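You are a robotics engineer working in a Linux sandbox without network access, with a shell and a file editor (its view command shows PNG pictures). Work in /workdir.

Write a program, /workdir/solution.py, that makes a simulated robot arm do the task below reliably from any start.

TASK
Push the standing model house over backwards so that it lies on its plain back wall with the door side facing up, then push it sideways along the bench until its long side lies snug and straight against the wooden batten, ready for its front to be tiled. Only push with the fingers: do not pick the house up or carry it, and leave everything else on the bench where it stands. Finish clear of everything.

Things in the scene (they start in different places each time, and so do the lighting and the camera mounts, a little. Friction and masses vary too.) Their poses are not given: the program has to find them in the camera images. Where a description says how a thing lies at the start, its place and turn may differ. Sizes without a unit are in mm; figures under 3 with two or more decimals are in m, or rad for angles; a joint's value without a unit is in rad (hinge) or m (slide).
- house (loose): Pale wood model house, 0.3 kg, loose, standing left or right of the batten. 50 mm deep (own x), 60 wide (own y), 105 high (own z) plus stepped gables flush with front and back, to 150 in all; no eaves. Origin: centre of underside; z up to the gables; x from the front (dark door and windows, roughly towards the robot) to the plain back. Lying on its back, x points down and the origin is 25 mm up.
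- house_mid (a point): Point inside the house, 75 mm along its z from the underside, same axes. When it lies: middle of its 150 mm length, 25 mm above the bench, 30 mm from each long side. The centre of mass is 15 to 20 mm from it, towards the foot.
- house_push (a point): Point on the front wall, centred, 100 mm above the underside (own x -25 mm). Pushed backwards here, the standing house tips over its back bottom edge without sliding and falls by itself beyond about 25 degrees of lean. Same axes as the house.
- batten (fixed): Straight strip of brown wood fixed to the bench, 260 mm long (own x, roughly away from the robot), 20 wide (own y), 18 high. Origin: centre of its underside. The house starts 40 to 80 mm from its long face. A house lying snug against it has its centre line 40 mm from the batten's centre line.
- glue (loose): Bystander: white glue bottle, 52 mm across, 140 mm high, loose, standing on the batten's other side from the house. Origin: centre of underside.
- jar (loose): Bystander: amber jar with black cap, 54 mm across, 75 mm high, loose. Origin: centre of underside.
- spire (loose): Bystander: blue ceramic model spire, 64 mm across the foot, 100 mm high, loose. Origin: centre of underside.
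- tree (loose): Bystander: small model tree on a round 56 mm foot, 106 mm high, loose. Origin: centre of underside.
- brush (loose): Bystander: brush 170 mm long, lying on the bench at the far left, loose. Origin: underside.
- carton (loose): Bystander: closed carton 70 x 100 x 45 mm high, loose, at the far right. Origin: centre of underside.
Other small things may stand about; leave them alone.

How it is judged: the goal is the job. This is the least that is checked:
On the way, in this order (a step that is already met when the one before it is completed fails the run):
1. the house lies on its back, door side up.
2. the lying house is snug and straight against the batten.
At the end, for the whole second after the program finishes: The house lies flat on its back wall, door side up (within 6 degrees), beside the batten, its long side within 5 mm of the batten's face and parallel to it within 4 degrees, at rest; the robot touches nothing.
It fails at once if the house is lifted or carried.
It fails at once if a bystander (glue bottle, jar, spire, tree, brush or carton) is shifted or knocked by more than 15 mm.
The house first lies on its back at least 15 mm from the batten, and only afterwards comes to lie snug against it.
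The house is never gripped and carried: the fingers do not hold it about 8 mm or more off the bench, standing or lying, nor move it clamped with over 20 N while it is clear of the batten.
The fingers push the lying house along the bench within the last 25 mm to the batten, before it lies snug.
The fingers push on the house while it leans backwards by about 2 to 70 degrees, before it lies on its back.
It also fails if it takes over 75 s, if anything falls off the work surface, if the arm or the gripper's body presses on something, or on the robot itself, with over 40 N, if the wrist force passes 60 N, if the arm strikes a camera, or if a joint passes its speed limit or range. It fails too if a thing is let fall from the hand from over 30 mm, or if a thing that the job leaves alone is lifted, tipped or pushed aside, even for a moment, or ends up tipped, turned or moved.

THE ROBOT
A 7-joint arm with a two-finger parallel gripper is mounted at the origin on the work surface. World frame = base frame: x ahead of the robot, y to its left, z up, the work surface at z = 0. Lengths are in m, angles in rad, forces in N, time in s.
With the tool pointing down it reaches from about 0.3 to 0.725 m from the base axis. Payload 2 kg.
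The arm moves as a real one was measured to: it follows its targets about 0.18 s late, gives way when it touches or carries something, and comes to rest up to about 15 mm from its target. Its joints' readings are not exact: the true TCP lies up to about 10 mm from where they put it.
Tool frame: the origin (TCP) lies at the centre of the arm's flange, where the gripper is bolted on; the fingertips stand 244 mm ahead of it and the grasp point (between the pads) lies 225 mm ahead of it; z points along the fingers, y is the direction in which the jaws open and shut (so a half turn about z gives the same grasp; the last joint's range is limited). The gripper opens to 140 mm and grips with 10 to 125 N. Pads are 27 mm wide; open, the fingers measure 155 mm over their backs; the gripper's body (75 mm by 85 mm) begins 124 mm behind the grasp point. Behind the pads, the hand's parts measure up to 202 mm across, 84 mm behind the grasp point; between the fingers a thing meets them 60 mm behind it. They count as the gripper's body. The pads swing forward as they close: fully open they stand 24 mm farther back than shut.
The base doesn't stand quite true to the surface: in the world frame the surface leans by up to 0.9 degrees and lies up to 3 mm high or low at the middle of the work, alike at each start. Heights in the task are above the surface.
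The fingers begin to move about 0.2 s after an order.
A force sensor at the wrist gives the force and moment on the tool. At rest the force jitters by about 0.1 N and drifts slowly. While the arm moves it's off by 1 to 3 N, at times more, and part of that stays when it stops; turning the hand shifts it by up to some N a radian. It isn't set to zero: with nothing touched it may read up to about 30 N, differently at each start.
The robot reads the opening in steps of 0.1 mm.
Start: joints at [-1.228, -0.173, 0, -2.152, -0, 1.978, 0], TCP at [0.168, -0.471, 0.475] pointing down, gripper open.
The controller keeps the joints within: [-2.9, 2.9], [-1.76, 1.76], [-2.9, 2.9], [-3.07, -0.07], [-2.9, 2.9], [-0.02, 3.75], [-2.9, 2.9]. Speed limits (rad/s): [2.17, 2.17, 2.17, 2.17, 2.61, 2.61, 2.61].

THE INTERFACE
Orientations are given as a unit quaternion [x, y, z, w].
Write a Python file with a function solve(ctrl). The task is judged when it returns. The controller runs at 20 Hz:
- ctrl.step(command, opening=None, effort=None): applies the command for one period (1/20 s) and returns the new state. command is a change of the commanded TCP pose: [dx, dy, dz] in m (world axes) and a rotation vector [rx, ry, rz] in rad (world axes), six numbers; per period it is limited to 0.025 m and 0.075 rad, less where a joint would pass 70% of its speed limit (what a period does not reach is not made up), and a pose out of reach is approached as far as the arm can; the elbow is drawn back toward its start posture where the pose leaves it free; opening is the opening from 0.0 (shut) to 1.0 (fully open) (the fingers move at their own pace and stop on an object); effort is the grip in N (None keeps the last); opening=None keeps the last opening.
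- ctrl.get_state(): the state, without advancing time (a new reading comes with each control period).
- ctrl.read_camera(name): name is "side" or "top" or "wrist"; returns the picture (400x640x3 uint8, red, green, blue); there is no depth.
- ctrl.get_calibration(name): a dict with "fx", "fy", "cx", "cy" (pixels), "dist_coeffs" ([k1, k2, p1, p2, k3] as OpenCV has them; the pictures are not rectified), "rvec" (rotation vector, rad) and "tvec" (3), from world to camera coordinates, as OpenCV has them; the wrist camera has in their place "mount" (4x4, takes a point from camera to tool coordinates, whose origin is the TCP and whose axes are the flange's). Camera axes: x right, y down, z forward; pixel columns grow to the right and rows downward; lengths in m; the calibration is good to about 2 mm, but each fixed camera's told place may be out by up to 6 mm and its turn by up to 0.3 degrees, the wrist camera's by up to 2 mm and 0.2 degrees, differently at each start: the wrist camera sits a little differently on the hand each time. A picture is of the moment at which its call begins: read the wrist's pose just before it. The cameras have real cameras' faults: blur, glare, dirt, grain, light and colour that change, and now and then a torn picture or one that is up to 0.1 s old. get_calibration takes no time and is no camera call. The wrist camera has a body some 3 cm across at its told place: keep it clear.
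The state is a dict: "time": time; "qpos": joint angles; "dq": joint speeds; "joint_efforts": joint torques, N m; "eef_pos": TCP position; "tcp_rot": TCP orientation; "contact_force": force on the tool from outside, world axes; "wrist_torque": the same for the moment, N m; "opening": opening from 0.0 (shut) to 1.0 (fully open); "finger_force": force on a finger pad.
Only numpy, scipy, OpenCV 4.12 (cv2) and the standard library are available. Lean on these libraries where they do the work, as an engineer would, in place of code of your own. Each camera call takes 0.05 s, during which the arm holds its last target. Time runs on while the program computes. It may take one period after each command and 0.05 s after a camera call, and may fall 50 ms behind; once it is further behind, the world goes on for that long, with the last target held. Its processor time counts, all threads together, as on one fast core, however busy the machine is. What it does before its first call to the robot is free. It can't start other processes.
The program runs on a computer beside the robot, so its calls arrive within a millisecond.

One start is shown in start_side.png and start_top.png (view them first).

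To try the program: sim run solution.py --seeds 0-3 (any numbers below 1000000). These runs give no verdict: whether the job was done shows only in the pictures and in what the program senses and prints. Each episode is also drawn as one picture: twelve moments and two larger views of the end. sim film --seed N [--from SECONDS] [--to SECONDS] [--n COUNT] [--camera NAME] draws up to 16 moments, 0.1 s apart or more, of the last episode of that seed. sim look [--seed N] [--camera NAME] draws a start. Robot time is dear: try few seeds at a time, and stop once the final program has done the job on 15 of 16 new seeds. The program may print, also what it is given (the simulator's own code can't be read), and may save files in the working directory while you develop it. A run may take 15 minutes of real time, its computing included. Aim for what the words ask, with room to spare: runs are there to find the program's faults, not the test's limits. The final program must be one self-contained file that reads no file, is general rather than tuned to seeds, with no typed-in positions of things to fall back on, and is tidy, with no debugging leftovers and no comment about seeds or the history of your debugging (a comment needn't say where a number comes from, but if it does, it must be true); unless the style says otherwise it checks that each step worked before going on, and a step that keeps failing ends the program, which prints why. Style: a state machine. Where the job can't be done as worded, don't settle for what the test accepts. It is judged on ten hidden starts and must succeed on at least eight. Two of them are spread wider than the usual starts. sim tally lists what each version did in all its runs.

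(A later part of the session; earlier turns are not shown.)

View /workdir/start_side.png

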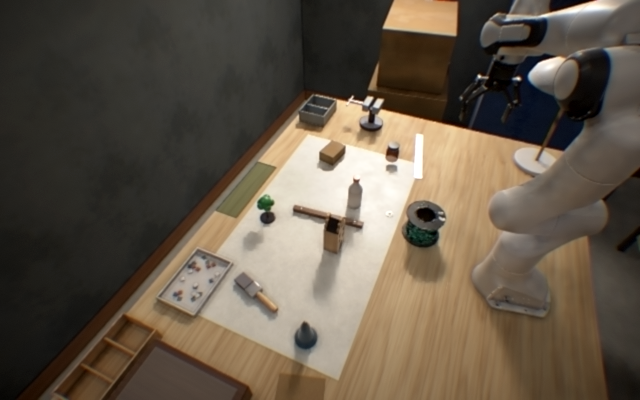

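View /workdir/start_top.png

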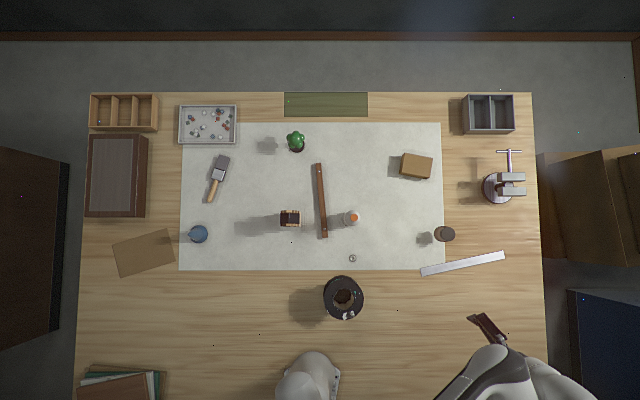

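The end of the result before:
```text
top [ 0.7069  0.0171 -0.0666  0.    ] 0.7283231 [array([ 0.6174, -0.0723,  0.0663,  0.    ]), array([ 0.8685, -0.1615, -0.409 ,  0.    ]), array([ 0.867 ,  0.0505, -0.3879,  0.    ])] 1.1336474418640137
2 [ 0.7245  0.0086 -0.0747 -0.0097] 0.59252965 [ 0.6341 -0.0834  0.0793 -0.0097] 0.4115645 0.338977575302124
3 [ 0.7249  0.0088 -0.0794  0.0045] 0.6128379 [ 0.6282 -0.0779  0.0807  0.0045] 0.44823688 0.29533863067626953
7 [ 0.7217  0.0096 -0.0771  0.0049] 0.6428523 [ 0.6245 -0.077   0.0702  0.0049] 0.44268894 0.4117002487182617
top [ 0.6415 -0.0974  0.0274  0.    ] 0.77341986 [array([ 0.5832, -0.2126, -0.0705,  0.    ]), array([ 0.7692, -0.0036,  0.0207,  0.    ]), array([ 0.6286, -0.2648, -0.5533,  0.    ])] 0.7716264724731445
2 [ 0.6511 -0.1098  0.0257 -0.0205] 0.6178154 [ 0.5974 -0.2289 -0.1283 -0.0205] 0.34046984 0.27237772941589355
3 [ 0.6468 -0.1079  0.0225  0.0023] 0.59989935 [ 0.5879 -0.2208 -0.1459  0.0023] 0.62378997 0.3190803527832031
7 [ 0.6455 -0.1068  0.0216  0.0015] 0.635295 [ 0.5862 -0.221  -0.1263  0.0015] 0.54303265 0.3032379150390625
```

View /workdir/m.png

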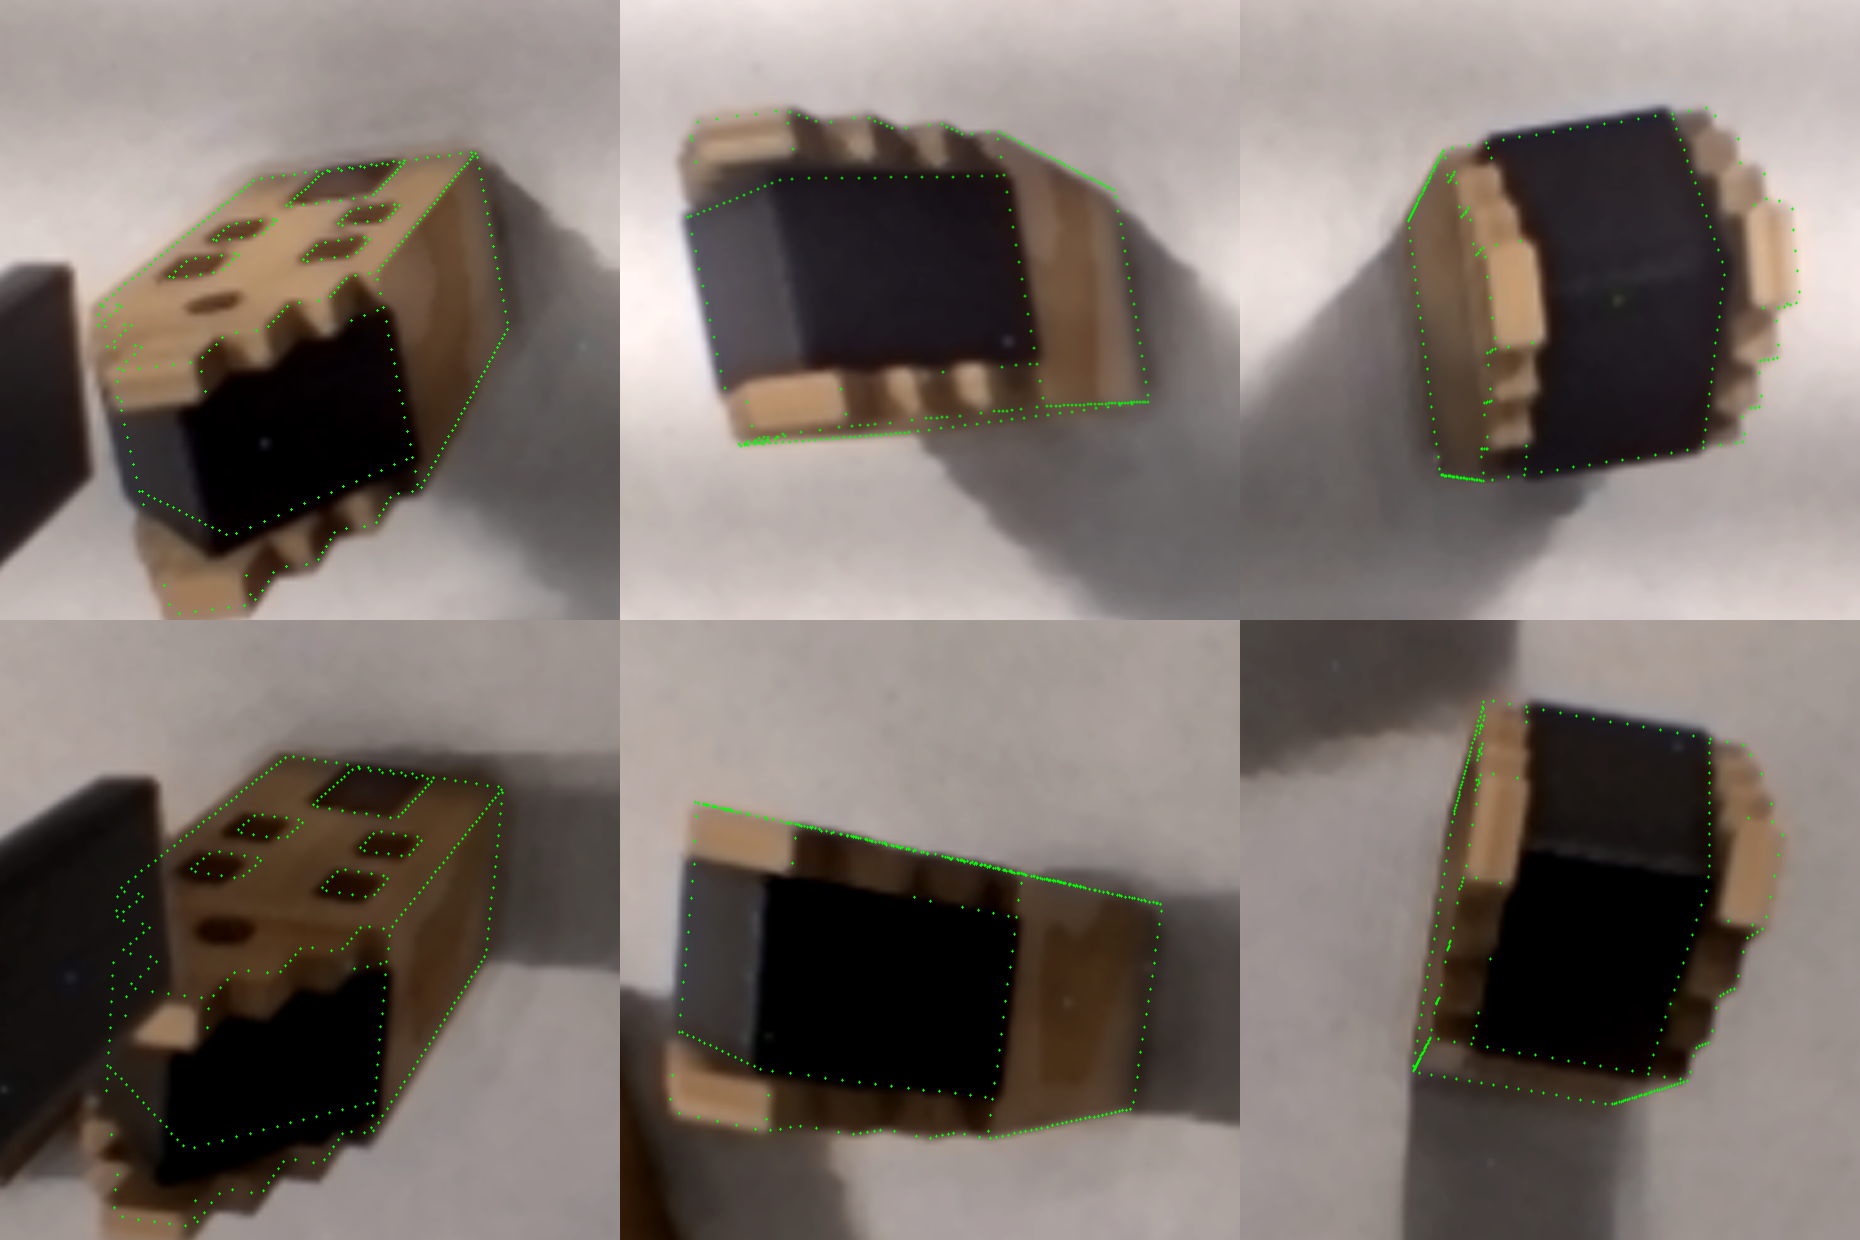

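```bash
cd /workdir; python3 - <<'E'
s=open('p1.py').read()
s=s.replace('''box((-17, 17), (-30, 30), (105,)), box((-17, 17), (0,), (135,))''','''box((-17, 17), (-30, 30), (105, 108)), box((-17, 17), (0,), (138,))''')
s=s.replace('''        lines.append([(25 * end, y, z) for y, z in profile])
        lines.append([(17 * end, -30, 105), (17 * end, 0, 135), (17 * end, 30, 105)])
        lines += [[(-25, 30 * end, z), (25, 30 * end, z)] for z in (0, 105)]
''','''        lines.append([(25 * end, y, z) for y, z in profile])
        lines.append([(17 * end, y, z) for y, z in profile if z > 105])
        lines.append([(17 * end, -30, 108), (17 * end, 0, 138), (17 * end, 30, 108)])
        lines.append([(-25, 30 * end, 0), (25, 30 * end, 0)])
        lines.append([(-17, 30 * end, 107), (17, 30 * end, 107)])
''')
s+='''

def foreign_cells(view, points, known):
    """For a bench grid: where the view shows something that is neither mat nor shadow,
    and where it can tell, that is, where no finger or known (model, pose) is in the way."""
    clear = view.usable.copy()
    for model, pose in known:
        outline = cv2.convexHull(view.project(to_world(pose, np.vstack(model.solids))))
        cv2.fillConvexPoly(clear, np.round(outline).astype(np.int32), 0)
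    seen = view.sample(cv2.erode(clear, np.ones((5, 5))), points) > 0
    colour = cv2.GaussianBlur(view.sample(view.picture, points), (0, 0), 1.0)
    mat = colour.copy()
    mat[~seen] = np.median(colour[seen], 0)
    mat = cv2.medianBlur(np.clip(mat, 1, 255).astype(np.uint8), 71).astype(np.float32)
    red, green, blue = cv2.split(np.log((colour + 8) / (mat + 8)))
    dark = -(red + green + blue) / 3
    tint = np.hypot(red - blue, green - (red + blue) / 2)
    return dark,tint,seen
'''
open('p1.py','w').write(s)
E
cat > t2.py <<'E'
import p1 as S,time
from dev import *
np.set_printoptions(precision=3,suppress=True,linewidth=150)
_,cal,_=pickle.load(open('d/probe.pkl','rb'));o=[];res={}
for k in range(42):
    v=mkview(S,cal,'top',None,cv2.imread(f'd/top_{k}.png')[...,::-1].copy())
    b=S.spot_batten(v);b,sc=S.fit(v,S.BATTEN,b,.009,.03);hs=S.spot_houses(v,b);h=hs[0]
    l=S.to_local(b,h[[0,1,3]]);res[k]=(b,h)
    print(k,b,round(sc,2),h,l[:2],round(np.degrees(h[2]-b[2])*np.sign(l[1]),1),[round(float(S.edge_scores(v,S.STANDING,x,np.zeros((1,4)),.8)[0]),2) for x in hs])
    P=S.bench_grid(S.offset(h,.07),.21,.003)
    d,t,seen=S.foreign_cells(v,P,[(S.BATTEN,b),(S.STANDING,h)])
    im=v.sample(v.picture,P)[...,::-1]
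    m=np.dstack([~seen*120,np.clip(t*500,0,255)*seen,np.clip(d*200,0,255)*seen])
    o.append(np.hstack([im,m]).astype('u1'))
pickle.dump(res,open('d/topres.pk','wb'))
tile(o,6)
E
python3 t2.py
```

View /workdir/m.png

```text
0 [ 0.577 -0.005 -0.22   0.   ] 0.61 [ 0.491 -0.08  -0.08   0.   ] [-0.067 -0.092] -8.0 [0.59, 0.37, 0.21]
1 [ 0.592 -0.065  0.213  0.   ] 0.79 [ 0.551 -0.188  0.195  0.   ] [-0.066 -0.111] 1.1 [0.64, 0.1, 0.1]
2 [ 0.684 -0.037 -0.205  0.   ] 0.72 [ 0.588 -0.12  -0.386  0.   ] [-0.078 -0.101] 10.3 [0.43, 0.1, 0.08]
3 [ 0.661 -0.124 -0.006  0.   ] 0.76 [ 0.598 -0.234 -0.1    0.   ] [-0.062 -0.11 ] 5.3 [0.51, 0.22, 0.14]
4 [ 0.606 -0.086 -0.214  0.   ] 0.76 [ 0.534 -0.172 -0.374  0.   ] [-0.051 -0.099] 9.1 [0.48, 0.41, 0.17]
5 [ 0.54   0.074 -0.088  0.   ] 0.75 [ 0.462  0.176 -0.238  0.   ] [-0.087  0.094] -8.6 [0.55, 0.26, 0.14]
6 [ 0.567 -0.061 -0.073  0.   ] 0.78 [ 0.524  0.047 -0.167  0.   ] [-0.051  0.104] -5.4 [0.6, 0.23, 0.18]
7 [ 0.528 -0.04  -0.159  0.   ] 0.76 [ 0.458 -0.133  0.012  0.   ] [-0.055 -0.103] -9.8 [0.6, 0.5, 0.2]
8 [0.503 0.165 0.093 0.   ] 0.75 [0.437 0.255 0.051 0.   ] [-0.057  0.096] -2.4 [0.61, 0.36, 0.24]
9 [ 0.55  -0.057  0.143  0.   ] 0.72 [0.476 0.042 0.311 0.   ] [-0.059  0.108] 9.6 [0.64, 0.39, 0.24]
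10 [ 0.684  0.05  -0.19   0.   ] 0.72 [ 0.591 -0.027 -0.053  0.   ] [-0.076 -0.092] -7.8 [0.51, 0.3, 0.18]
11 [ 0.519 -0.061 -0.213  0.   ] 0.67 [ 0.462  0.064 -0.366  0.   ] [-0.082  0.109] -8.8 [0.56, 0.33, 0.07]
12 [ 0.621  0.024 -0.162  0.   ] 0.75 [ 0.553 -0.062 -0.35   0.   ] [-0.053 -0.096] 10.8 [0.59, 0.44, 0.38]
13 [ 0.651  0.082 -0.101  0.   ] 0.68 [ 0.585 -0.002 -0.311  0.   ] [-0.057 -0.09 ] 12.0 [0.56, 0.33, 0.04]
14 [0.717 0.039 0.138 0.   ] 0.75 [0.636 0.128 0.277 0.   ] [-0.068  0.099] 8.0 [0.43, 0.32, 0.25]
15 [ 0.587 -0.    -0.218  0.   ] 0.79 [ 0.543  0.101 -0.295  0.   ] [-0.065  0.09 ] -4.4 [0.67, 0.21, 0.21]
16 [ 0.703 -0.002 -0.051  0.   ] 0.72 [ 0.613 -0.088  0.131  0.   ] [-0.085 -0.09 ] -10.4 [0.39, 0.05, 0.06]
17 [ 0.657 -0.065 -0.083  0.   ] 0.77 [ 0.584  0.039 -0.068  0.   ] [-0.081  0.098] 0.9 [0.5, 0.42, 0.25]
18 [ 0.55   0.054 -0.215  0.   ] 0.77 [ 0.521  0.162 -0.194  0.   ] [-0.052  0.1  ] 1.2 [0.57, 0.27, 0.16]
19 [ 0.679  0.028 -0.206  0.   ] 0.76 [ 0.625  0.144 -0.195  0.   ] [-0.077  0.102] 0.6 [0.56, 0.35, 0.07]
20 [ 0.669 -0.058  0.004  0.   ] 0.77 [0.593 0.028 0.221 0.   ] [-0.076  0.087] 12.4 [0.49, 0.25, 0.22]
21 [ 0.638 -0.032 -0.176  0.   ] 0.75 [ 0.595  0.086 -0.36   0.   ] [-0.063  0.109] -10.6 [0.56, 0.39, 0.25]
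22 [ 0.64  -0.167  0.061  0.   ] 0.75 [ 0.563 -0.057  0.218  0.   ] [-0.07   0.114] 9.0 [0.48, 0.36, 0.32]
23 [ 0.6   -0.088 -0.197  0.   ] 0.73 [ 0.52  -0.176 -0.28   0.   ] [-0.061 -0.102] 4.8 [0.53, 0.38, 0.03]
24 [ 0.517  0.042 -0.031  0.   ] 0.77 [ 0.454 -0.052 -0.212  0.   ] [-0.06  -0.096] 10.4 [0.59, 0.37, 0.13]
25 [ 0.643  0.005 -0.037  0.   ] 0.71 [ 0.555 -0.098 -0.008  0.   ] [-0.084 -0.107] -1.6 [0.45, 0.24, 0.23]
26 [ 0.641 -0.05   0.064  0.   ] 0.78 [ 0.576  0.045 -0.103  0.   ] [-0.058  0.099] -9.6 [0.59, 0.46, 0.35]
27 [ 0.585 -0.027 -0.101  0.   ] 0.76 [ 0.499 -0.108 -0.233  0.   ] [-0.077 -0.089] 7.6 [0.58, 0.39, 0.1]
28 [ 0.535  0.099 -0.226  0.   ] 0.74 [ 0.449  0.024 -0.02   0.   ] [-0.066 -0.092] -11.8 [0.57, 0.32, 0.08]
29 [ 0.626 -0.09  -0.091  0.   ] 0.77 [ 0.526 -0.189 -0.124  0.   ] [-0.091 -0.108] 1.9 [0.43, 0.42, 0.23]
30 [ 0.539 -0.094  0.066  0.   ] 0.79 [ 0.474  0.012 -0.154  0.   ] [-0.058  0.11 ] -12.6 [0.61, 0.29, 0.15]
31 [ 0.63  -0.099 -0.042  0.   ] 0.69 [ 0.573 -0.198 -0.209  0.   ] [-0.053 -0.101] 9.6 [0.41, 0.37, 0.18]
32 [ 0.565  0.062 -0.063  0.   ] 0.77 [ 0.507  0.178 -0.003  0.   ] [-0.065  0.112] 3.4 [0.63, 0.45, 0.14]
33 [ 0.631  0.032 -0.135  0.   ] 0.75 [ 0.534 -0.058 -0.089  0.   ] [-0.084 -0.102] -2.6 [0.56, 0.35, 0.23]
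34 [ 0.566 -0.013  0.04   0.   ] 0.75 [0.492 0.089 0.225 0.   ] [-0.07   0.105] 10.6 [0.61, 0.39, 0.13]
35 [ 0.679 -0.089  0.203  0.   ] 0.76 [ 0.574 -0.02   0.387  0.   ] [-0.088  0.089] 10.5 [0.47, 0.28, 0.06]
36 [ 0.564 -0.021 -0.06   0.   ] 0.81 [ 0.476 -0.131  0.073  0.   ] [-0.081 -0.115] -7.6 [0.57, 0.44, 0.15]
37 [ 0.613 -0.126  0.099  0.   ] 0.73 [ 0.547 -0.246 -0.02   0.   ] [-0.077 -0.113] 6.8 [0.44, 0.42, 0.26]
38 [0.621 0.061 0.032 0.   ] 0.79 [0.565 0.147 0.011 0.   ] [-0.053  0.088] -1.2 [0.54, 0.41, 0.28]
39 [ 0.598  0.064 -0.086  0.   ] 0.6 [ 0.543  0.173 -0.216  0.   ] [-0.064  0.104] -7.5 [0.55, 0.36, 0.3]
40 [ 0.557  0.04  -0.197  0.   ] 0.79 [ 0.516  0.159 -0.282  0.   ] [-0.063  0.109] -4.8 [0.63, 0.33, 0.28]
41 [ 0.595 -0.02   0.141  0.   ] 0.72 [0.525 0.068 0.179 0.   ] [-0.057  0.097] 2.2 [0.57, 0.44, 0.41]
```

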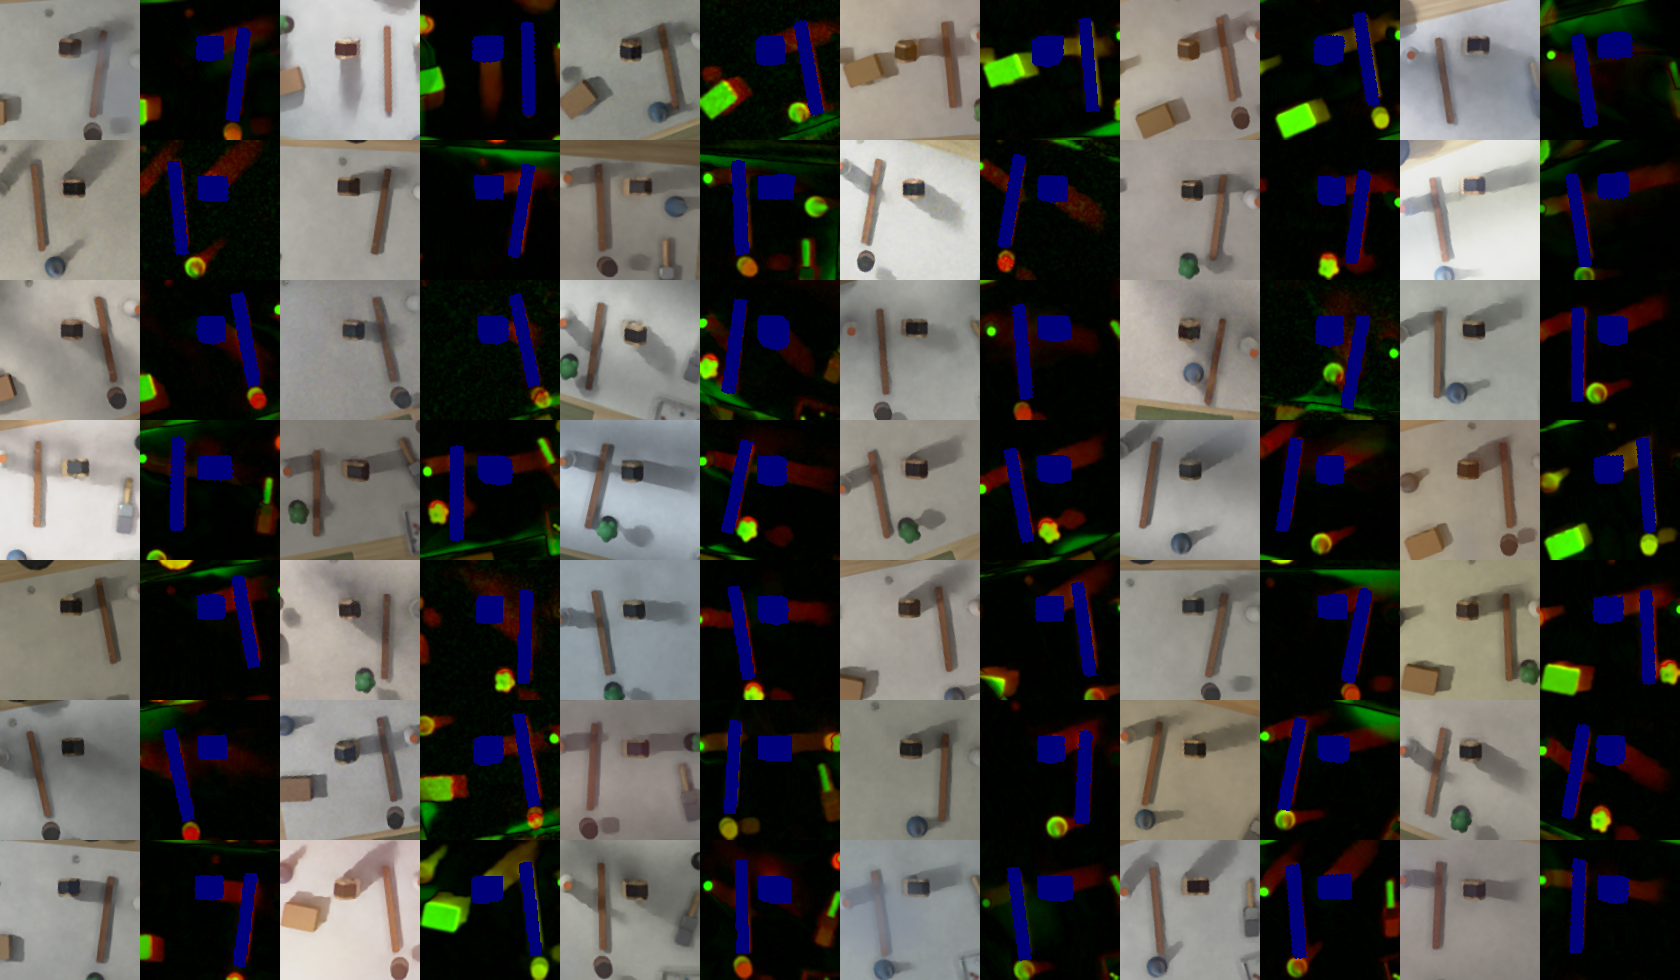

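```bash
cd /workdir; python3 - <<'E'
s=open('p1.py').read()
s=s[:s.index('\n\ndef foreign_cells')]
s=s.replace('''        _, _, _, (column, row) = cv2.minMaxLoc(score)
''','''        _, peak, _, (column, row) = cv2.minMaxLoc(score)
''').replace('''        found.append(fit(view, STANDING, guess, 9 * MM, 30 * DEG))
''','''        pose, match = fit(view, STANDING, guess, 9 * MM, 30 * DEG)
        found.append((pose, match + 0.5 * peak))
''')
s+='''

def foreign_cells(view, points, known):
    """Two masks over a bench grid: where the view shows neither mat nor shadow, and
    where it can tell, because no finger and no known (model, pose) is in the way."""
    clear = view.usable.copy()
    for model, pose in known:
        outline = cv2.convexHull(view.project(to_world(pose, np.vstack(model.solids))))
        cv2.fillConvexPoly(clear, np.round(outline).astype(np.int32), 0)
    seen = view.sample(cv2.erode(clear, np.ones((5, 5)), borderValue=0), points) > 0
    colour = np.log(cv2.GaussianBlur(view.sample(view.picture, points), (0, 0), 0.8) + 8)

    # The mat's colour is a smooth function of place, fitted to the cells that look like mat.
    u, v = np.meshgrid(*[np.linspace(-1, 1, len(points))] * 2)
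    terms = np.dstack([u ** 0, u, v, u * u, u * v, v * v])
    residual = colour - np.median(colour[seen & (np.hypot(u, v) < 0.7)], 0)
    for _ in range(4):
        mat = seen & (np.ptp(residual, axis=2) < 0.12) & (np.abs(residual.mean(2)) < 0.3)
        residual = colour - terms @ np.linalg.lstsq(terms[mat], colour[mat], rcond=None)[0]
    red, green, blue = cv2.split(residual)
    dark = -(red + green + blue) / 3
    tint = np.hypot(red - blue, green - (red + blue) / 2)
    return seen & ((dark > 0.85) | (tint > 0.35)), seen


def find_obstacles(centre, wrist, wrist_known, top, top_known):
    """World points covered by bystanders; the top view fills the wrist view's blind spots.
    Each list of known things begins with the batten, which ties the two views together."""
    points = bench_grid(centre, 0.24, 3 * MM)
    in_top = to_world(top_known[0][1], to_local(wrist_known[0][1], points.reshape(-1, 3)))
    near, seen = foreign_cells(wrist, points, wrist_known)
    far, _ = foreign_cells(top, in_top.reshape(points.shape), top_known)
    taken = np.where(seen, near, far).astype(np.uint8)
    taken = cv2.morphologyEx(taken, cv2.MORPH_CLOSE, np.ones((3, 3)))
    return points[cv2.morphologyEx(taken, cv2.MORPH_OPEN, np.ones((3, 3))) > 0]


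# ------------------------------------------------------------------ planning

PAD_HALF_WIDTH = 13.5 * MM
STAND_OFF = 12 * MM           # from the pads to the wall, before a push
SLIDE_OPENING = 34 * MM
PUSH_OPENING = 66 * MM
PUSH_CENTRE = 56 * MM         # from the foot of the lying house; near its centre of mass
LANDING_GAP = 22 * MM         # least predicted gap to the batten after the fall
ENOUGH_ROOM = 10 * MM         # clearance from bystanders that needs no slide
GOOD_ROOM = 16 * MM           # clearance that a slide aims for
LEAST_ROOM = 3 * MM

STANDING_OUTLINE = box((-HALF_DEPTH, HALF_DEPTH), (-HALF_WIDTH, HALF_WIDTH))
LYING_OUTLINE = np.vstack(LYING.solids)
LONG_SIDES = box((0, WALL_HEIGHT), (-HALF_WIDTH, HALF_WIDTH))


def side_of(batten, house):
    """+1 if the house is left of the batten, -1 if right."""
    return np.sign(to_local(batten, house[[0, 1, 3]])[1])


def gaps(batten, house, outline):
    """Distance of each point of the house's outline from the batten's face."""
    return side_of(batten, house) * to_local(batten, to_world(house, outline))[:, 1] - BATTEN_HALF_WIDTH


def clearance(obstacles, *outlines):
    """Distance from the outlines' convex hull to the nearest obstacle; negative inside."""
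    planes = ConvexHull(np.vstack(outlines)[:, :2]).equations
    return (obstacles[:, :2] @ planes[:, :2].T + planes[:, 2]).max(1).min(initial=1.0)


def push_start(batten, lying):
    """Pose of the fingertips, heading for the batten, where the sideways push begins."""
    side = side_of(batten, lying)
    along = to_local(batten, to_world(lying, [PUSH_CENTRE, 0, 0]))[0]
    away = BATTEN_HALF_WIDTH + gaps(batten, lying, LONG_SIDES).max() + STAND_OFF + PAD_HALF_WIDTH
    return offset(batten, along, side * away, -side * np.pi / 2)


def finger_outline(pose, opening):
    """Bench area under the fingers, which lean back a little, at a pose of their tips."""
    half = opening / 2 + 10 * MM
    return to_world(pose, box((-PAD_HALF_WIDTH - 6 * MM, PAD_HALF_WIDTH), (-half, half)))


def room_to_tip(batten, house, obstacles):
    """Least clearance of the fall, the sideways push and the fingers, for a standing house."""
    lying = offset(house, HALF_DEPTH)
    start = push_start(batten, lying)
    along = to_local(batten, start[[0, 1, 3]])[0] - PUSH_CENTRE
    snug = offset(batten, along, side_of(batten, house) * (BATTEN_HALF_WIDTH + HALF_WIDTH))
    return min(clearance(obstacles, to_world(lying, LYING_OUTLINE), to_world(snug, LYING_OUTLINE)),
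               clearance(obstacles, finger_outline(start, PUSH_OPENING)),
               gaps(batten, lying, LYING_OUTLINE).min() - LANDING_GAP + ENOUGH_ROOM)


def slide_start(house, yaw, distance):
    """Pose of the fingertips behind the wall that is pushed to slide the house along yaw."""
    facing = np.array([house[0], house[1], yaw + (np.pi if distance < 0 else 0), house[3]])
    corners = to_local(facing, to_world(house, STANDING_OUTLINE))
    wall_left = corners[np.argsort(corners[:, 0])[:2], 1].mean()
    return offset(facing, corners[:, 0].min() - STAND_OFF - PAD_HALF_WIDTH, wall_left)


def slide_goal(house, yaw, distance):
    return offset(np.array([house[0], house[1], yaw, house[3]]), distance)


def plan_slide(batten, house, obstacles):
    """The shortest slide (yaw, distance) that gives the house room to fall, and that room."""
    side = side_of(batten, house)
    options = []
    for yaw in [house[2]] + [batten[2] + side * away * DEG for away in (-6, 0, 6)]:
        least = 15 * MM + abs(yaw - house[2]) / DEG * 1.5 * MM    # turning takes some travel
        for distance in np.arange(-130, 61, 5) * MM:
            goal = slide_goal(house, yaw, distance)
            foot = to_local(batten, to_world(goal, [HALF_DEPTH, 0, 0]))[0]
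            if abs(distance) < least or abs(foot + WALL_HEIGHT / 2) > BATTEN_HALF_LENGTH - 10 * MM:
                continue
            room = min(room_to_tip(batten, goal, obstacles),
                       clearance(obstacles, to_world(house, STANDING_OUTLINE), to_world(goal, STANDING_OUTLINE)),
                       clearance(obstacles, finger_outline(slide_start(house, yaw, distance), SLIDE_OPENING)))
            options.append((min(room, GOOD_ROOM) - 0.05 * abs(distance), (yaw, distance), room))
    return max(options, key=lambda option: option[0], default=(0.0, None, -1.0))[1:]


# ----------------------------------------------------------------------- arm

PERIOD = 0.05
FINGER_LENGTH = 244 * MM      # flange to the tips of the shut fingers
FULL_OPENING = 140 * MM
SWING_BACK = 24 * MM          # of the tips, when fully open
REACH = 0.72


def hand_rotation(yaw, lean=0.0):
    """Fingers down, tool x along yaw; a positive lean puts the tips ahead of the wrist."""
    return Rotation.from_euler("ZYX", [yaw, -lean, np.pi])


class Arm:
    """Moves the point between the shut fingertips, and trims out the arm's tracking error."""

    LAG = 4                   # periods by which the arm trails its target

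    def __init__(self, ctrl):
        self.ctrl = ctrl
        self.state = ctrl.get_state()
        self.opening = 1.0
        self.target = self.measured()
        self.commanded = (self.state["eef_pos"], self.target[1])
        self.past = deque([self.target] * self.LAG, self.LAG)
        self.trim = np.zeros(6)
        self.forces = deque([self.state["contact_force"]], 3)

    def measured(self):
        rotation = Rotation.from_quat(self.state["tcp_rot"])
        return self.state["eef_pos"] + rotation.apply(FINGER_LENGTH * UP), rotation

    def force(self):
        return np.mean(self.forces, 0)

    def step(self, tip, rotation, gain):
        """Aims at a pose for one period; returns the tracking error (place, turn)."""
        self.target = (tip, rotation)
        aim = Rotation.from_rotvec(self.trim[3:]) * rotation
        flange = tip + self.trim[:3] - aim.apply(FINGER_LENGTH * UP)
        change = np.r_[flange - self.commanded[0], (aim * self.commanded[1].inv()).as_rotvec()]
        self.state = self.ctrl.step(change, self.opening)
        self.commanded = (flange, aim)
        self.forces.append(self.state["contact_force"])
        (due_tip, due_rotation), (now_tip, now_rotation) = self.past[0], self.measured()
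        self.past.append(self.target)
        error = np.r_[due_tip - now_tip, (due_rotation * now_rotation.inv()).as_rotvec()]
        limit = np.repeat([30 * MM, 4 * DEG], 3)
        self.trim = np.clip(self.trim + gain * error, -limit, limit)
        return error

    def hold(self, seconds):
        for _ in range(round(seconds / PERIOD)):
            self.step(*self.target, 0.0)

    def settle(self):
        """Waits until the tips are on target, or as near as the arm will bring them."""
        self.hold(self.LAG * PERIOD)
        for _ in range(25):
            error = self.step(*self.target, 0.15)
            if np.linalg.norm(error[:3]) < 1.5 * MM and np.linalg.norm(error[3:]) < 1.0 * DEG:
                return
        if np.linalg.norm(error[:3]) > 8 * MM:
            raise StepFailed("the arm cannot reach its target")

    def travel(self, tip, rotation=None, speed=0.25):
        """A smooth straight move through free space."""
        start, start_rotation = self.target
        rotation = start_rotation if rotation is None else rotation
        turn = (rotation * start_rotation.inv()).magnitude()
        seconds = max(1.3 * np.linalg.norm(tip - start) / speed, 1.3 * turn / 0.85, 0.5)
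        shares = 0.5 - 0.5 * np.cos(np.linspace(0, np.pi, int(seconds / PERIOD) + 2)[1:])
        rotations = Slerp([0, 1], Rotation.concatenate([start_rotation, rotation]))(shares)
        for share, between in zip(shares, rotations):
            self.step(start + share * (tip - start), between, 0.0)

    def feel(self, tip, speed, limit, rest_force):
        """A slow straight move; stops and returns True if resisted with the limit force."""
        start, rotation = self.target
        length = np.linalg.norm(tip - start)
        direction = (tip - start) / length
        for done in np.linspace(0, length, int(length / (speed * PERIOD)) + 2)[1:]:
            self.step(start + done * direction, rotation, 0.06)
            if (rest_force - self.force()) @ direction > limit:
                return True
        return False


# ------------------------------------------------------------- state machine

SAFE_HEIGHT = 0.20            # of the shut fingertips, above everything on the bench
TIP_HEIGHT = 100 * MM
TIP_STROKE = 60 * MM          # leans the house to about 35 degrees
LOW_HEIGHT = 13 * MM          # pushed this low, the house slides and does not roll
SLIDE_LEAN, PUSH_LEAN = 10 * DEG, 4 * DEG
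PRESS_FORCE = 7.0
SNUG_GAP, SNUG_ANGLE = 2.5 * MM, 2 * DEG
GOOD_MATCH = 0.3              # least edge score of a thing that is really there
ATTEMPTS = {"locate": 3, "survey": 6, "slide": 3, "tip": 3, "inspect": 6, "push": 3}
LAST_START = 63.0             # no step begins later than this, in seconds


class Job:
    """Each state is a method that returns the name of the next one."""

    def __init__(self, ctrl):
        self.ctrl = ctrl
        self.arm = Arm(ctrl)
        self.top = None           # view from the top camera, before anything has moved
        self.top_batten = None    # poses as that view has them
        self.top_houses = []
        self.batten = None        # poses as last measured
        self.house = None
        self.obstacles = None
        self.slide_plan = None

    def run(self):
        state, tries, trouble = "locate", dict.fromkeys(ATTEMPTS, 0), "no progress"
        while state != "done":
            tries[state] += 1
            if tries[state] > ATTEMPTS[state] or self.arm.state["time"] > LAST_START:
                print(f"Giving up at '{state}', out of tries or time: {trouble}.")
                break
            try:
                state = getattr(self, state)()
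            except StepFailed as failure:
                trouble = str(failure)
                print(f"{state} failed: {trouble}")
                self.rise()
                state = {"slide": "survey", "tip": "survey", "push": "inspect"}.get(state, state)
        self.rise()
        self.arm.hold(0.3)

    # ---- states

    def locate(self):
        """Finds the batten, and likely places of the house, with the top camera."""
        calibration = self.ctrl.get_calibration("top")
        rotation = Rotation.from_rotvec(calibration["rvec"]).as_matrix().T
        self.top = View(self.picture("top"), calibration, rotation, -rotation @ calibration["tvec"])
        self.top_batten, _ = fit(self.top, BATTEN, spot_batten(self.top), 9 * MM, 2 * DEG)
        self.top_houses = spot_houses(self.top, self.top_batten)
        self.batten, self.house = self.top_batten, self.top_houses[0]
        return "survey"

    def survey(self):
        """Measures the standing house from above and decides whether it has room to fall."""
        side = side_of(self.batten, self.house)
        along, left, _ = to_local(self.batten, self.house[[0, 1, 3]])
        view = self.look(offset(self.batten, along + 0.03, left - side * 0.03), 0.47)
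        house, match = fit(view, STANDING, self.house + self.measure_batten(view), 24 * MM, 25 * DEG)
        if match < GOOD_MATCH:
            if self.obstacles is None:
                self.top_houses = self.top_houses[1:] + self.top_houses[:1]
                self.house = self.top_houses[0]
            raise StepFailed("the wrist camera does not show a standing house")
        self.house = house
        if self.obstacles is None:
            self.obstacles = find_obstacles(
                offset(house, 0.06), view, [(BATTEN, self.batten), (STANDING, house)],
                self.top, [(BATTEN, self.top_batten), (STANDING, self.top_houses[0])])
        room = room_to_tip(self.batten, house, self.obstacles)
        print(f"standing house: match {match:.2f}, room to fall {room / MM:.0f} mm")
        if room >= ENOUGH_ROOM:
            return "tip"
        self.slide_plan, new_room = plan_slide(self.batten, house, self.obstacles)
        if new_room >= max(LEAST_ROOM, room + 4 * MM):
            return "slide"
        if room >= LEAST_ROOM:
            return "tip"
        raise StepFailed("the house has no room to fall, and no slide would give it any")

    def slide(self):
        """Pushes the standing house, low down, to where it has room."""
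        yaw, distance = self.slide_plan
        print(f"sliding it {distance / MM:.0f} mm, turning it {(yaw - self.house[2]) / DEG:.0f} deg")
        start, goal = slide_start(self.house, yaw, distance), slide_goal(self.house, yaw, distance)
        stroke = to_local(start, goal[[0, 1, 3]])[0] - HALF_DEPTH - PAD_HALF_WIDTH
        self.lower(start, LOW_HEIGHT, SLIDE_OPENING, yaw, SLIDE_LEAN)
        self.stroke(start, stroke, 0.04)
        self.house = goal
        self.withdraw(start)
        return "survey"

    def tip(self):
        """Pushes high on the front wall until the house falls on its back."""
        start = offset(self.house, -HALF_DEPTH - STAND_OFF - PAD_HALF_WIDTH)
        self.lower(start, TIP_HEIGHT, 0.0, start[2], 0.0)
        self.stroke(start, STAND_OFF + TIP_STROKE, 0.04)
        self.arm.hold(0.4)
        self.house = offset(self.house, HALF_DEPTH)
        self.rise()
        return "inspect"

    def inspect(self):
        """Checks from above that the house lies door up, and measures its gap to the batten."""
        start = push_start(self.batten, self.house)
        view = self.look(offset(start, 0.06, turn=np.pi), 0.43)
        guess = self.house + self.measure_batten(view)
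        house, match = fit(view, LYING, guess, 36 * MM, 25 * DEG)
        if match < GOOD_MATCH:
            house, match = fit(view, STANDING, offset(guess, -HALF_DEPTH), 60 * MM, 25 * DEG)
            if match < GOOD_MATCH:
                raise StepFailed("the wrist camera does not show the house lying door up")
            print("the house is still standing")
            self.house = house
            return "survey"
        self.house = house
        near_side = np.sort(gaps(self.batten, house, LONG_SIDES))[:2]
        angle = house[2] - self.batten[2]
        print(f"lying house: match {match:.2f}, gap {near_side[0] / MM:.1f} to "
              f"{near_side[1] / MM:.1f} mm, {angle / DEG:.1f} deg off parallel")
        return "done" if near_side[1] < SNUG_GAP and abs(angle) < SNUG_ANGLE else "push"

    def push(self):
        """Pushes the lying house with both fingers until the batten stops it."""
        start = push_start(self.batten, self.house)
        if clearance(self.obstacles, finger_outline(start, PUSH_OPENING)) < 0:
            raise StepFailed("there is no room for the fingers beside the house")
        _, left, _ = to_local(self.batten, start[[0, 1, 3]])
        stroke = abs(left) - BATTEN_HALF_WIDTH - 2 * HALF_WIDTH - PAD_HALF_WIDTH
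        self.lower(start, LOW_HEIGHT, PUSH_OPENING, start[2] + np.pi, PUSH_LEAN)
        tip, forward, rest = self.arm.target[0], heading(start[2]), self.arm.force()
        stopped = (self.arm.feel(tip + (stroke - 6 * MM) * forward, 0.035, PRESS_FORCE, rest)
                   or self.arm.feel(tip + (stroke + 20 * MM) * forward, 0.012, PRESS_FORCE, rest))
        self.arm.hold(0.2)
        print("DBG", stopped, (self.arm.measured()[0] - tip) @ forward - stroke, (self.arm.target[0] - tip) @ forward - stroke, self.arm.force() - rest)
        self.withdraw(start)
        along = to_local(self.batten, start[[0, 1, 3]])[0] - PUSH_CENTRE
        self.house = offset(self.batten, along, np.sign(left) * (BATTEN_HALF_WIDTH + HALF_WIDTH))
        return "inspect"

    # ---- actions that the states share

    def picture(self, camera):
        """The median of three pictures, which drops a torn one and some grain."""
        return np.median([self.ctrl.read_camera(camera) for _ in range(3)], 0).astype(np.uint8)

    def look(self, pose, height):
        """Takes a wrist view from straight above a pose, with tool x along its yaw."""
        calibration = self.ctrl.get_calibration("wrist")
        mount = np.asarray(calibration["mount"])
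        rotation = hand_rotation(pose[2])
        flange = to_world(pose, height * UP) - rotation.apply(mount[:3, 3])
        flange[:2] *= min(1.0, REACH / np.linalg.norm(flange[:2]))
        self.arm.opening = 1.0
        self.arm.travel(flange - FINGER_LENGTH * UP, rotation)
        self.arm.hold(0.6)
        for _ in range(30):
            if self.arm.state["opening"] > 0.97:
                break
            self.arm.hold(PERIOD)
        state = self.ctrl.get_state()
        axes = Rotation.from_quat(state["tcp_rot"]).as_matrix()
        return View(self.picture("wrist"), calibration, axes @ mount[:3, :3],
                    state["eef_pos"] + axes @ mount[:3, 3], FINGER_PIXELS)

    def measure_batten(self, view):
        """Updates the batten's pose, and with it the bench height; returns the shift."""
        batten, match = fit(view, BATTEN, self.batten, 27 * MM, 3 * DEG, 10 * MM)
        if match < GOOD_MATCH:
            raise StepFailed("the wrist camera does not show the batten")
        print("DBG batten", self.arm.state["time"], batten, match)
        if self.obstacles is not None:
            self.obstacles = to_world(batten, to_local(self.batten, self.obstacles))
        shift, self.batten = batten - self.batten, batten
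        return shift

    def lower(self, start, height, opening, tool_yaw, lean):
        """Brings the fingertips down to a height above a pose, leaning back from its heading."""
        self.arm.opening = opening / FULL_OPENING
        tool_yaw = (tool_yaw + np.pi) % (2 * np.pi) - np.pi
        rotation = hand_rotation(tool_yaw, lean * np.cos(tool_yaw - start[2]))
        tip = to_world(start, height * UP) + rotation.apply(SWING_BACK * self.arm.opening ** 2 * UP)
        self.arm.travel(np.array([tip[0], tip[1], SAFE_HEIGHT]), rotation)
        self.arm.settle()
        rest = self.arm.force()
        if (self.arm.feel(tip + 15 * MM * UP, 0.09, 8.0, rest)
                or self.arm.feel(tip, 0.035, 8.0, rest)):
            raise StepFailed("the fingers met something on the way down")
        self.arm.settle()
        print("DBG low", self.arm.state["time"], self.arm.measured()[0] - tip, self.arm.force() - rest, self.arm.state["opening"])

    def stroke(self, start, length, speed):
        """Pushes along a pose's heading where nothing but the loose house should resist."""
        if self.arm.feel(self.arm.target[0] + length * heading(start[2]), speed, 10.0, self.arm.force()):
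            self.withdraw(start)
            raise StepFailed("the push was blocked")
        self.arm.hold(0.3)

    def withdraw(self, start):
        """Backs off against a pose's heading until the fingers are free, then rises."""
        self.arm.travel(self.arm.measured()[0] - STAND_OFF * heading(start[2]))
        self.rise()

    def rise(self):
        tip = self.arm.target[0]
        if tip[2] < SAFE_HEIGHT - MM:
            self.arm.travel(np.array([tip[0], tip[1], SAFE_HEIGHT]), speed=0.2)


def solve(ctrl):
    cv2.setNumThreads(1)
    Job(ctrl).run()
'''
open('solution.py','w').write(s)
E
cat > mkdbg.sh <<'E'
cat solution.py - > dbg.py <<'F'

import pickle
_fit=fit; LOG=[]; TR=[]
def fit(view,model,*a):
    r=_fit(view,model,*a); LOG.append((view,{id(BATTEN):'B',id(STANDING):'S',id(LYING):'L'}[id(model)],a,r)); return r
_init=View.__init__
def _i(self,*a): self.args=a; _init(self,*a)
View.__init__=_i
_step=Arm.step
def _s(self,*a):
    e=_step(self,*a); TR.append(np.r_[self.state['time'],self.target[0],self.measured()[0],self.state['contact_force'],e,self.trim]); return e
Arm.step=_s
def solve(ctrl):
    np.set_printoptions(precision=4,suppress=True); cv2.setNumThreads(1)
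    j=Job(ctrl)
    try: j.run()
    finally:
        vs=[]
        for l in LOG:
            if l[0] not in vs: vs.append(l[0])
        name=f'd/r_{j.top_batten[0]:.3f}_{j.top_batten[1]:.3f}.pkl'; print(name)
        pickle.dump(dict(views=[v.args for v in vs],fits=[(vs.index(l[0]),)+l[1:] for l in LOG],obs=j.obstacles,tr=np.array(TR),th=j.top_houses),open(name,'wb'))
F
E
sh mkdbg.sh; sim run dbg.py --seeds 1
```

```text
seed 1: ran (30.22 s, 0.92 s of it while the program computed)
  peaks (forces smoothed over 0.04 s; joint_speed as a share of its limit): {'wrist_N': 5.43, 'joint_speed': 0.42}
  printed:
    DBG batten 4.025 [ 0.5999 -0.0752  0.1894  0.0008] 0.72143406
    standing house: match 0.59, room to fall 61 mm
    DBG low 8.7667 [-0.0001  0.0017 -0.0009] [-0.0154  0.0149  0.3995] 0.0
    DBG batten 14.8667 [ 0.5935 -0.0773  0.1906  0.0037] 0.63645536
    lying house: match 0.53, gap 73.6 to 77.7 mm, -2.3 deg off parallel
    DBG low 20.4667 [0.0002 0.0001 0.0011] [ 0.1888  0.0082 -0.0767] 0.4714285714285714
    DBG False 0.010292245035230768 0.020000000000000004 [ 0.8111 -5.2623 -0.7223]
    DBG batten 28.2167 [ 0.596  -0.0741  0.2017 -0.0008] 0.63374627
    lying house: match 0.56, gap 0.8 to 1.7 mm, -0.5 deg off parallel
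    d/r_0.586_-0.052.pkl
seed 1 drawn, picture: /workdir/pics/film_4_1.png
1 run
```

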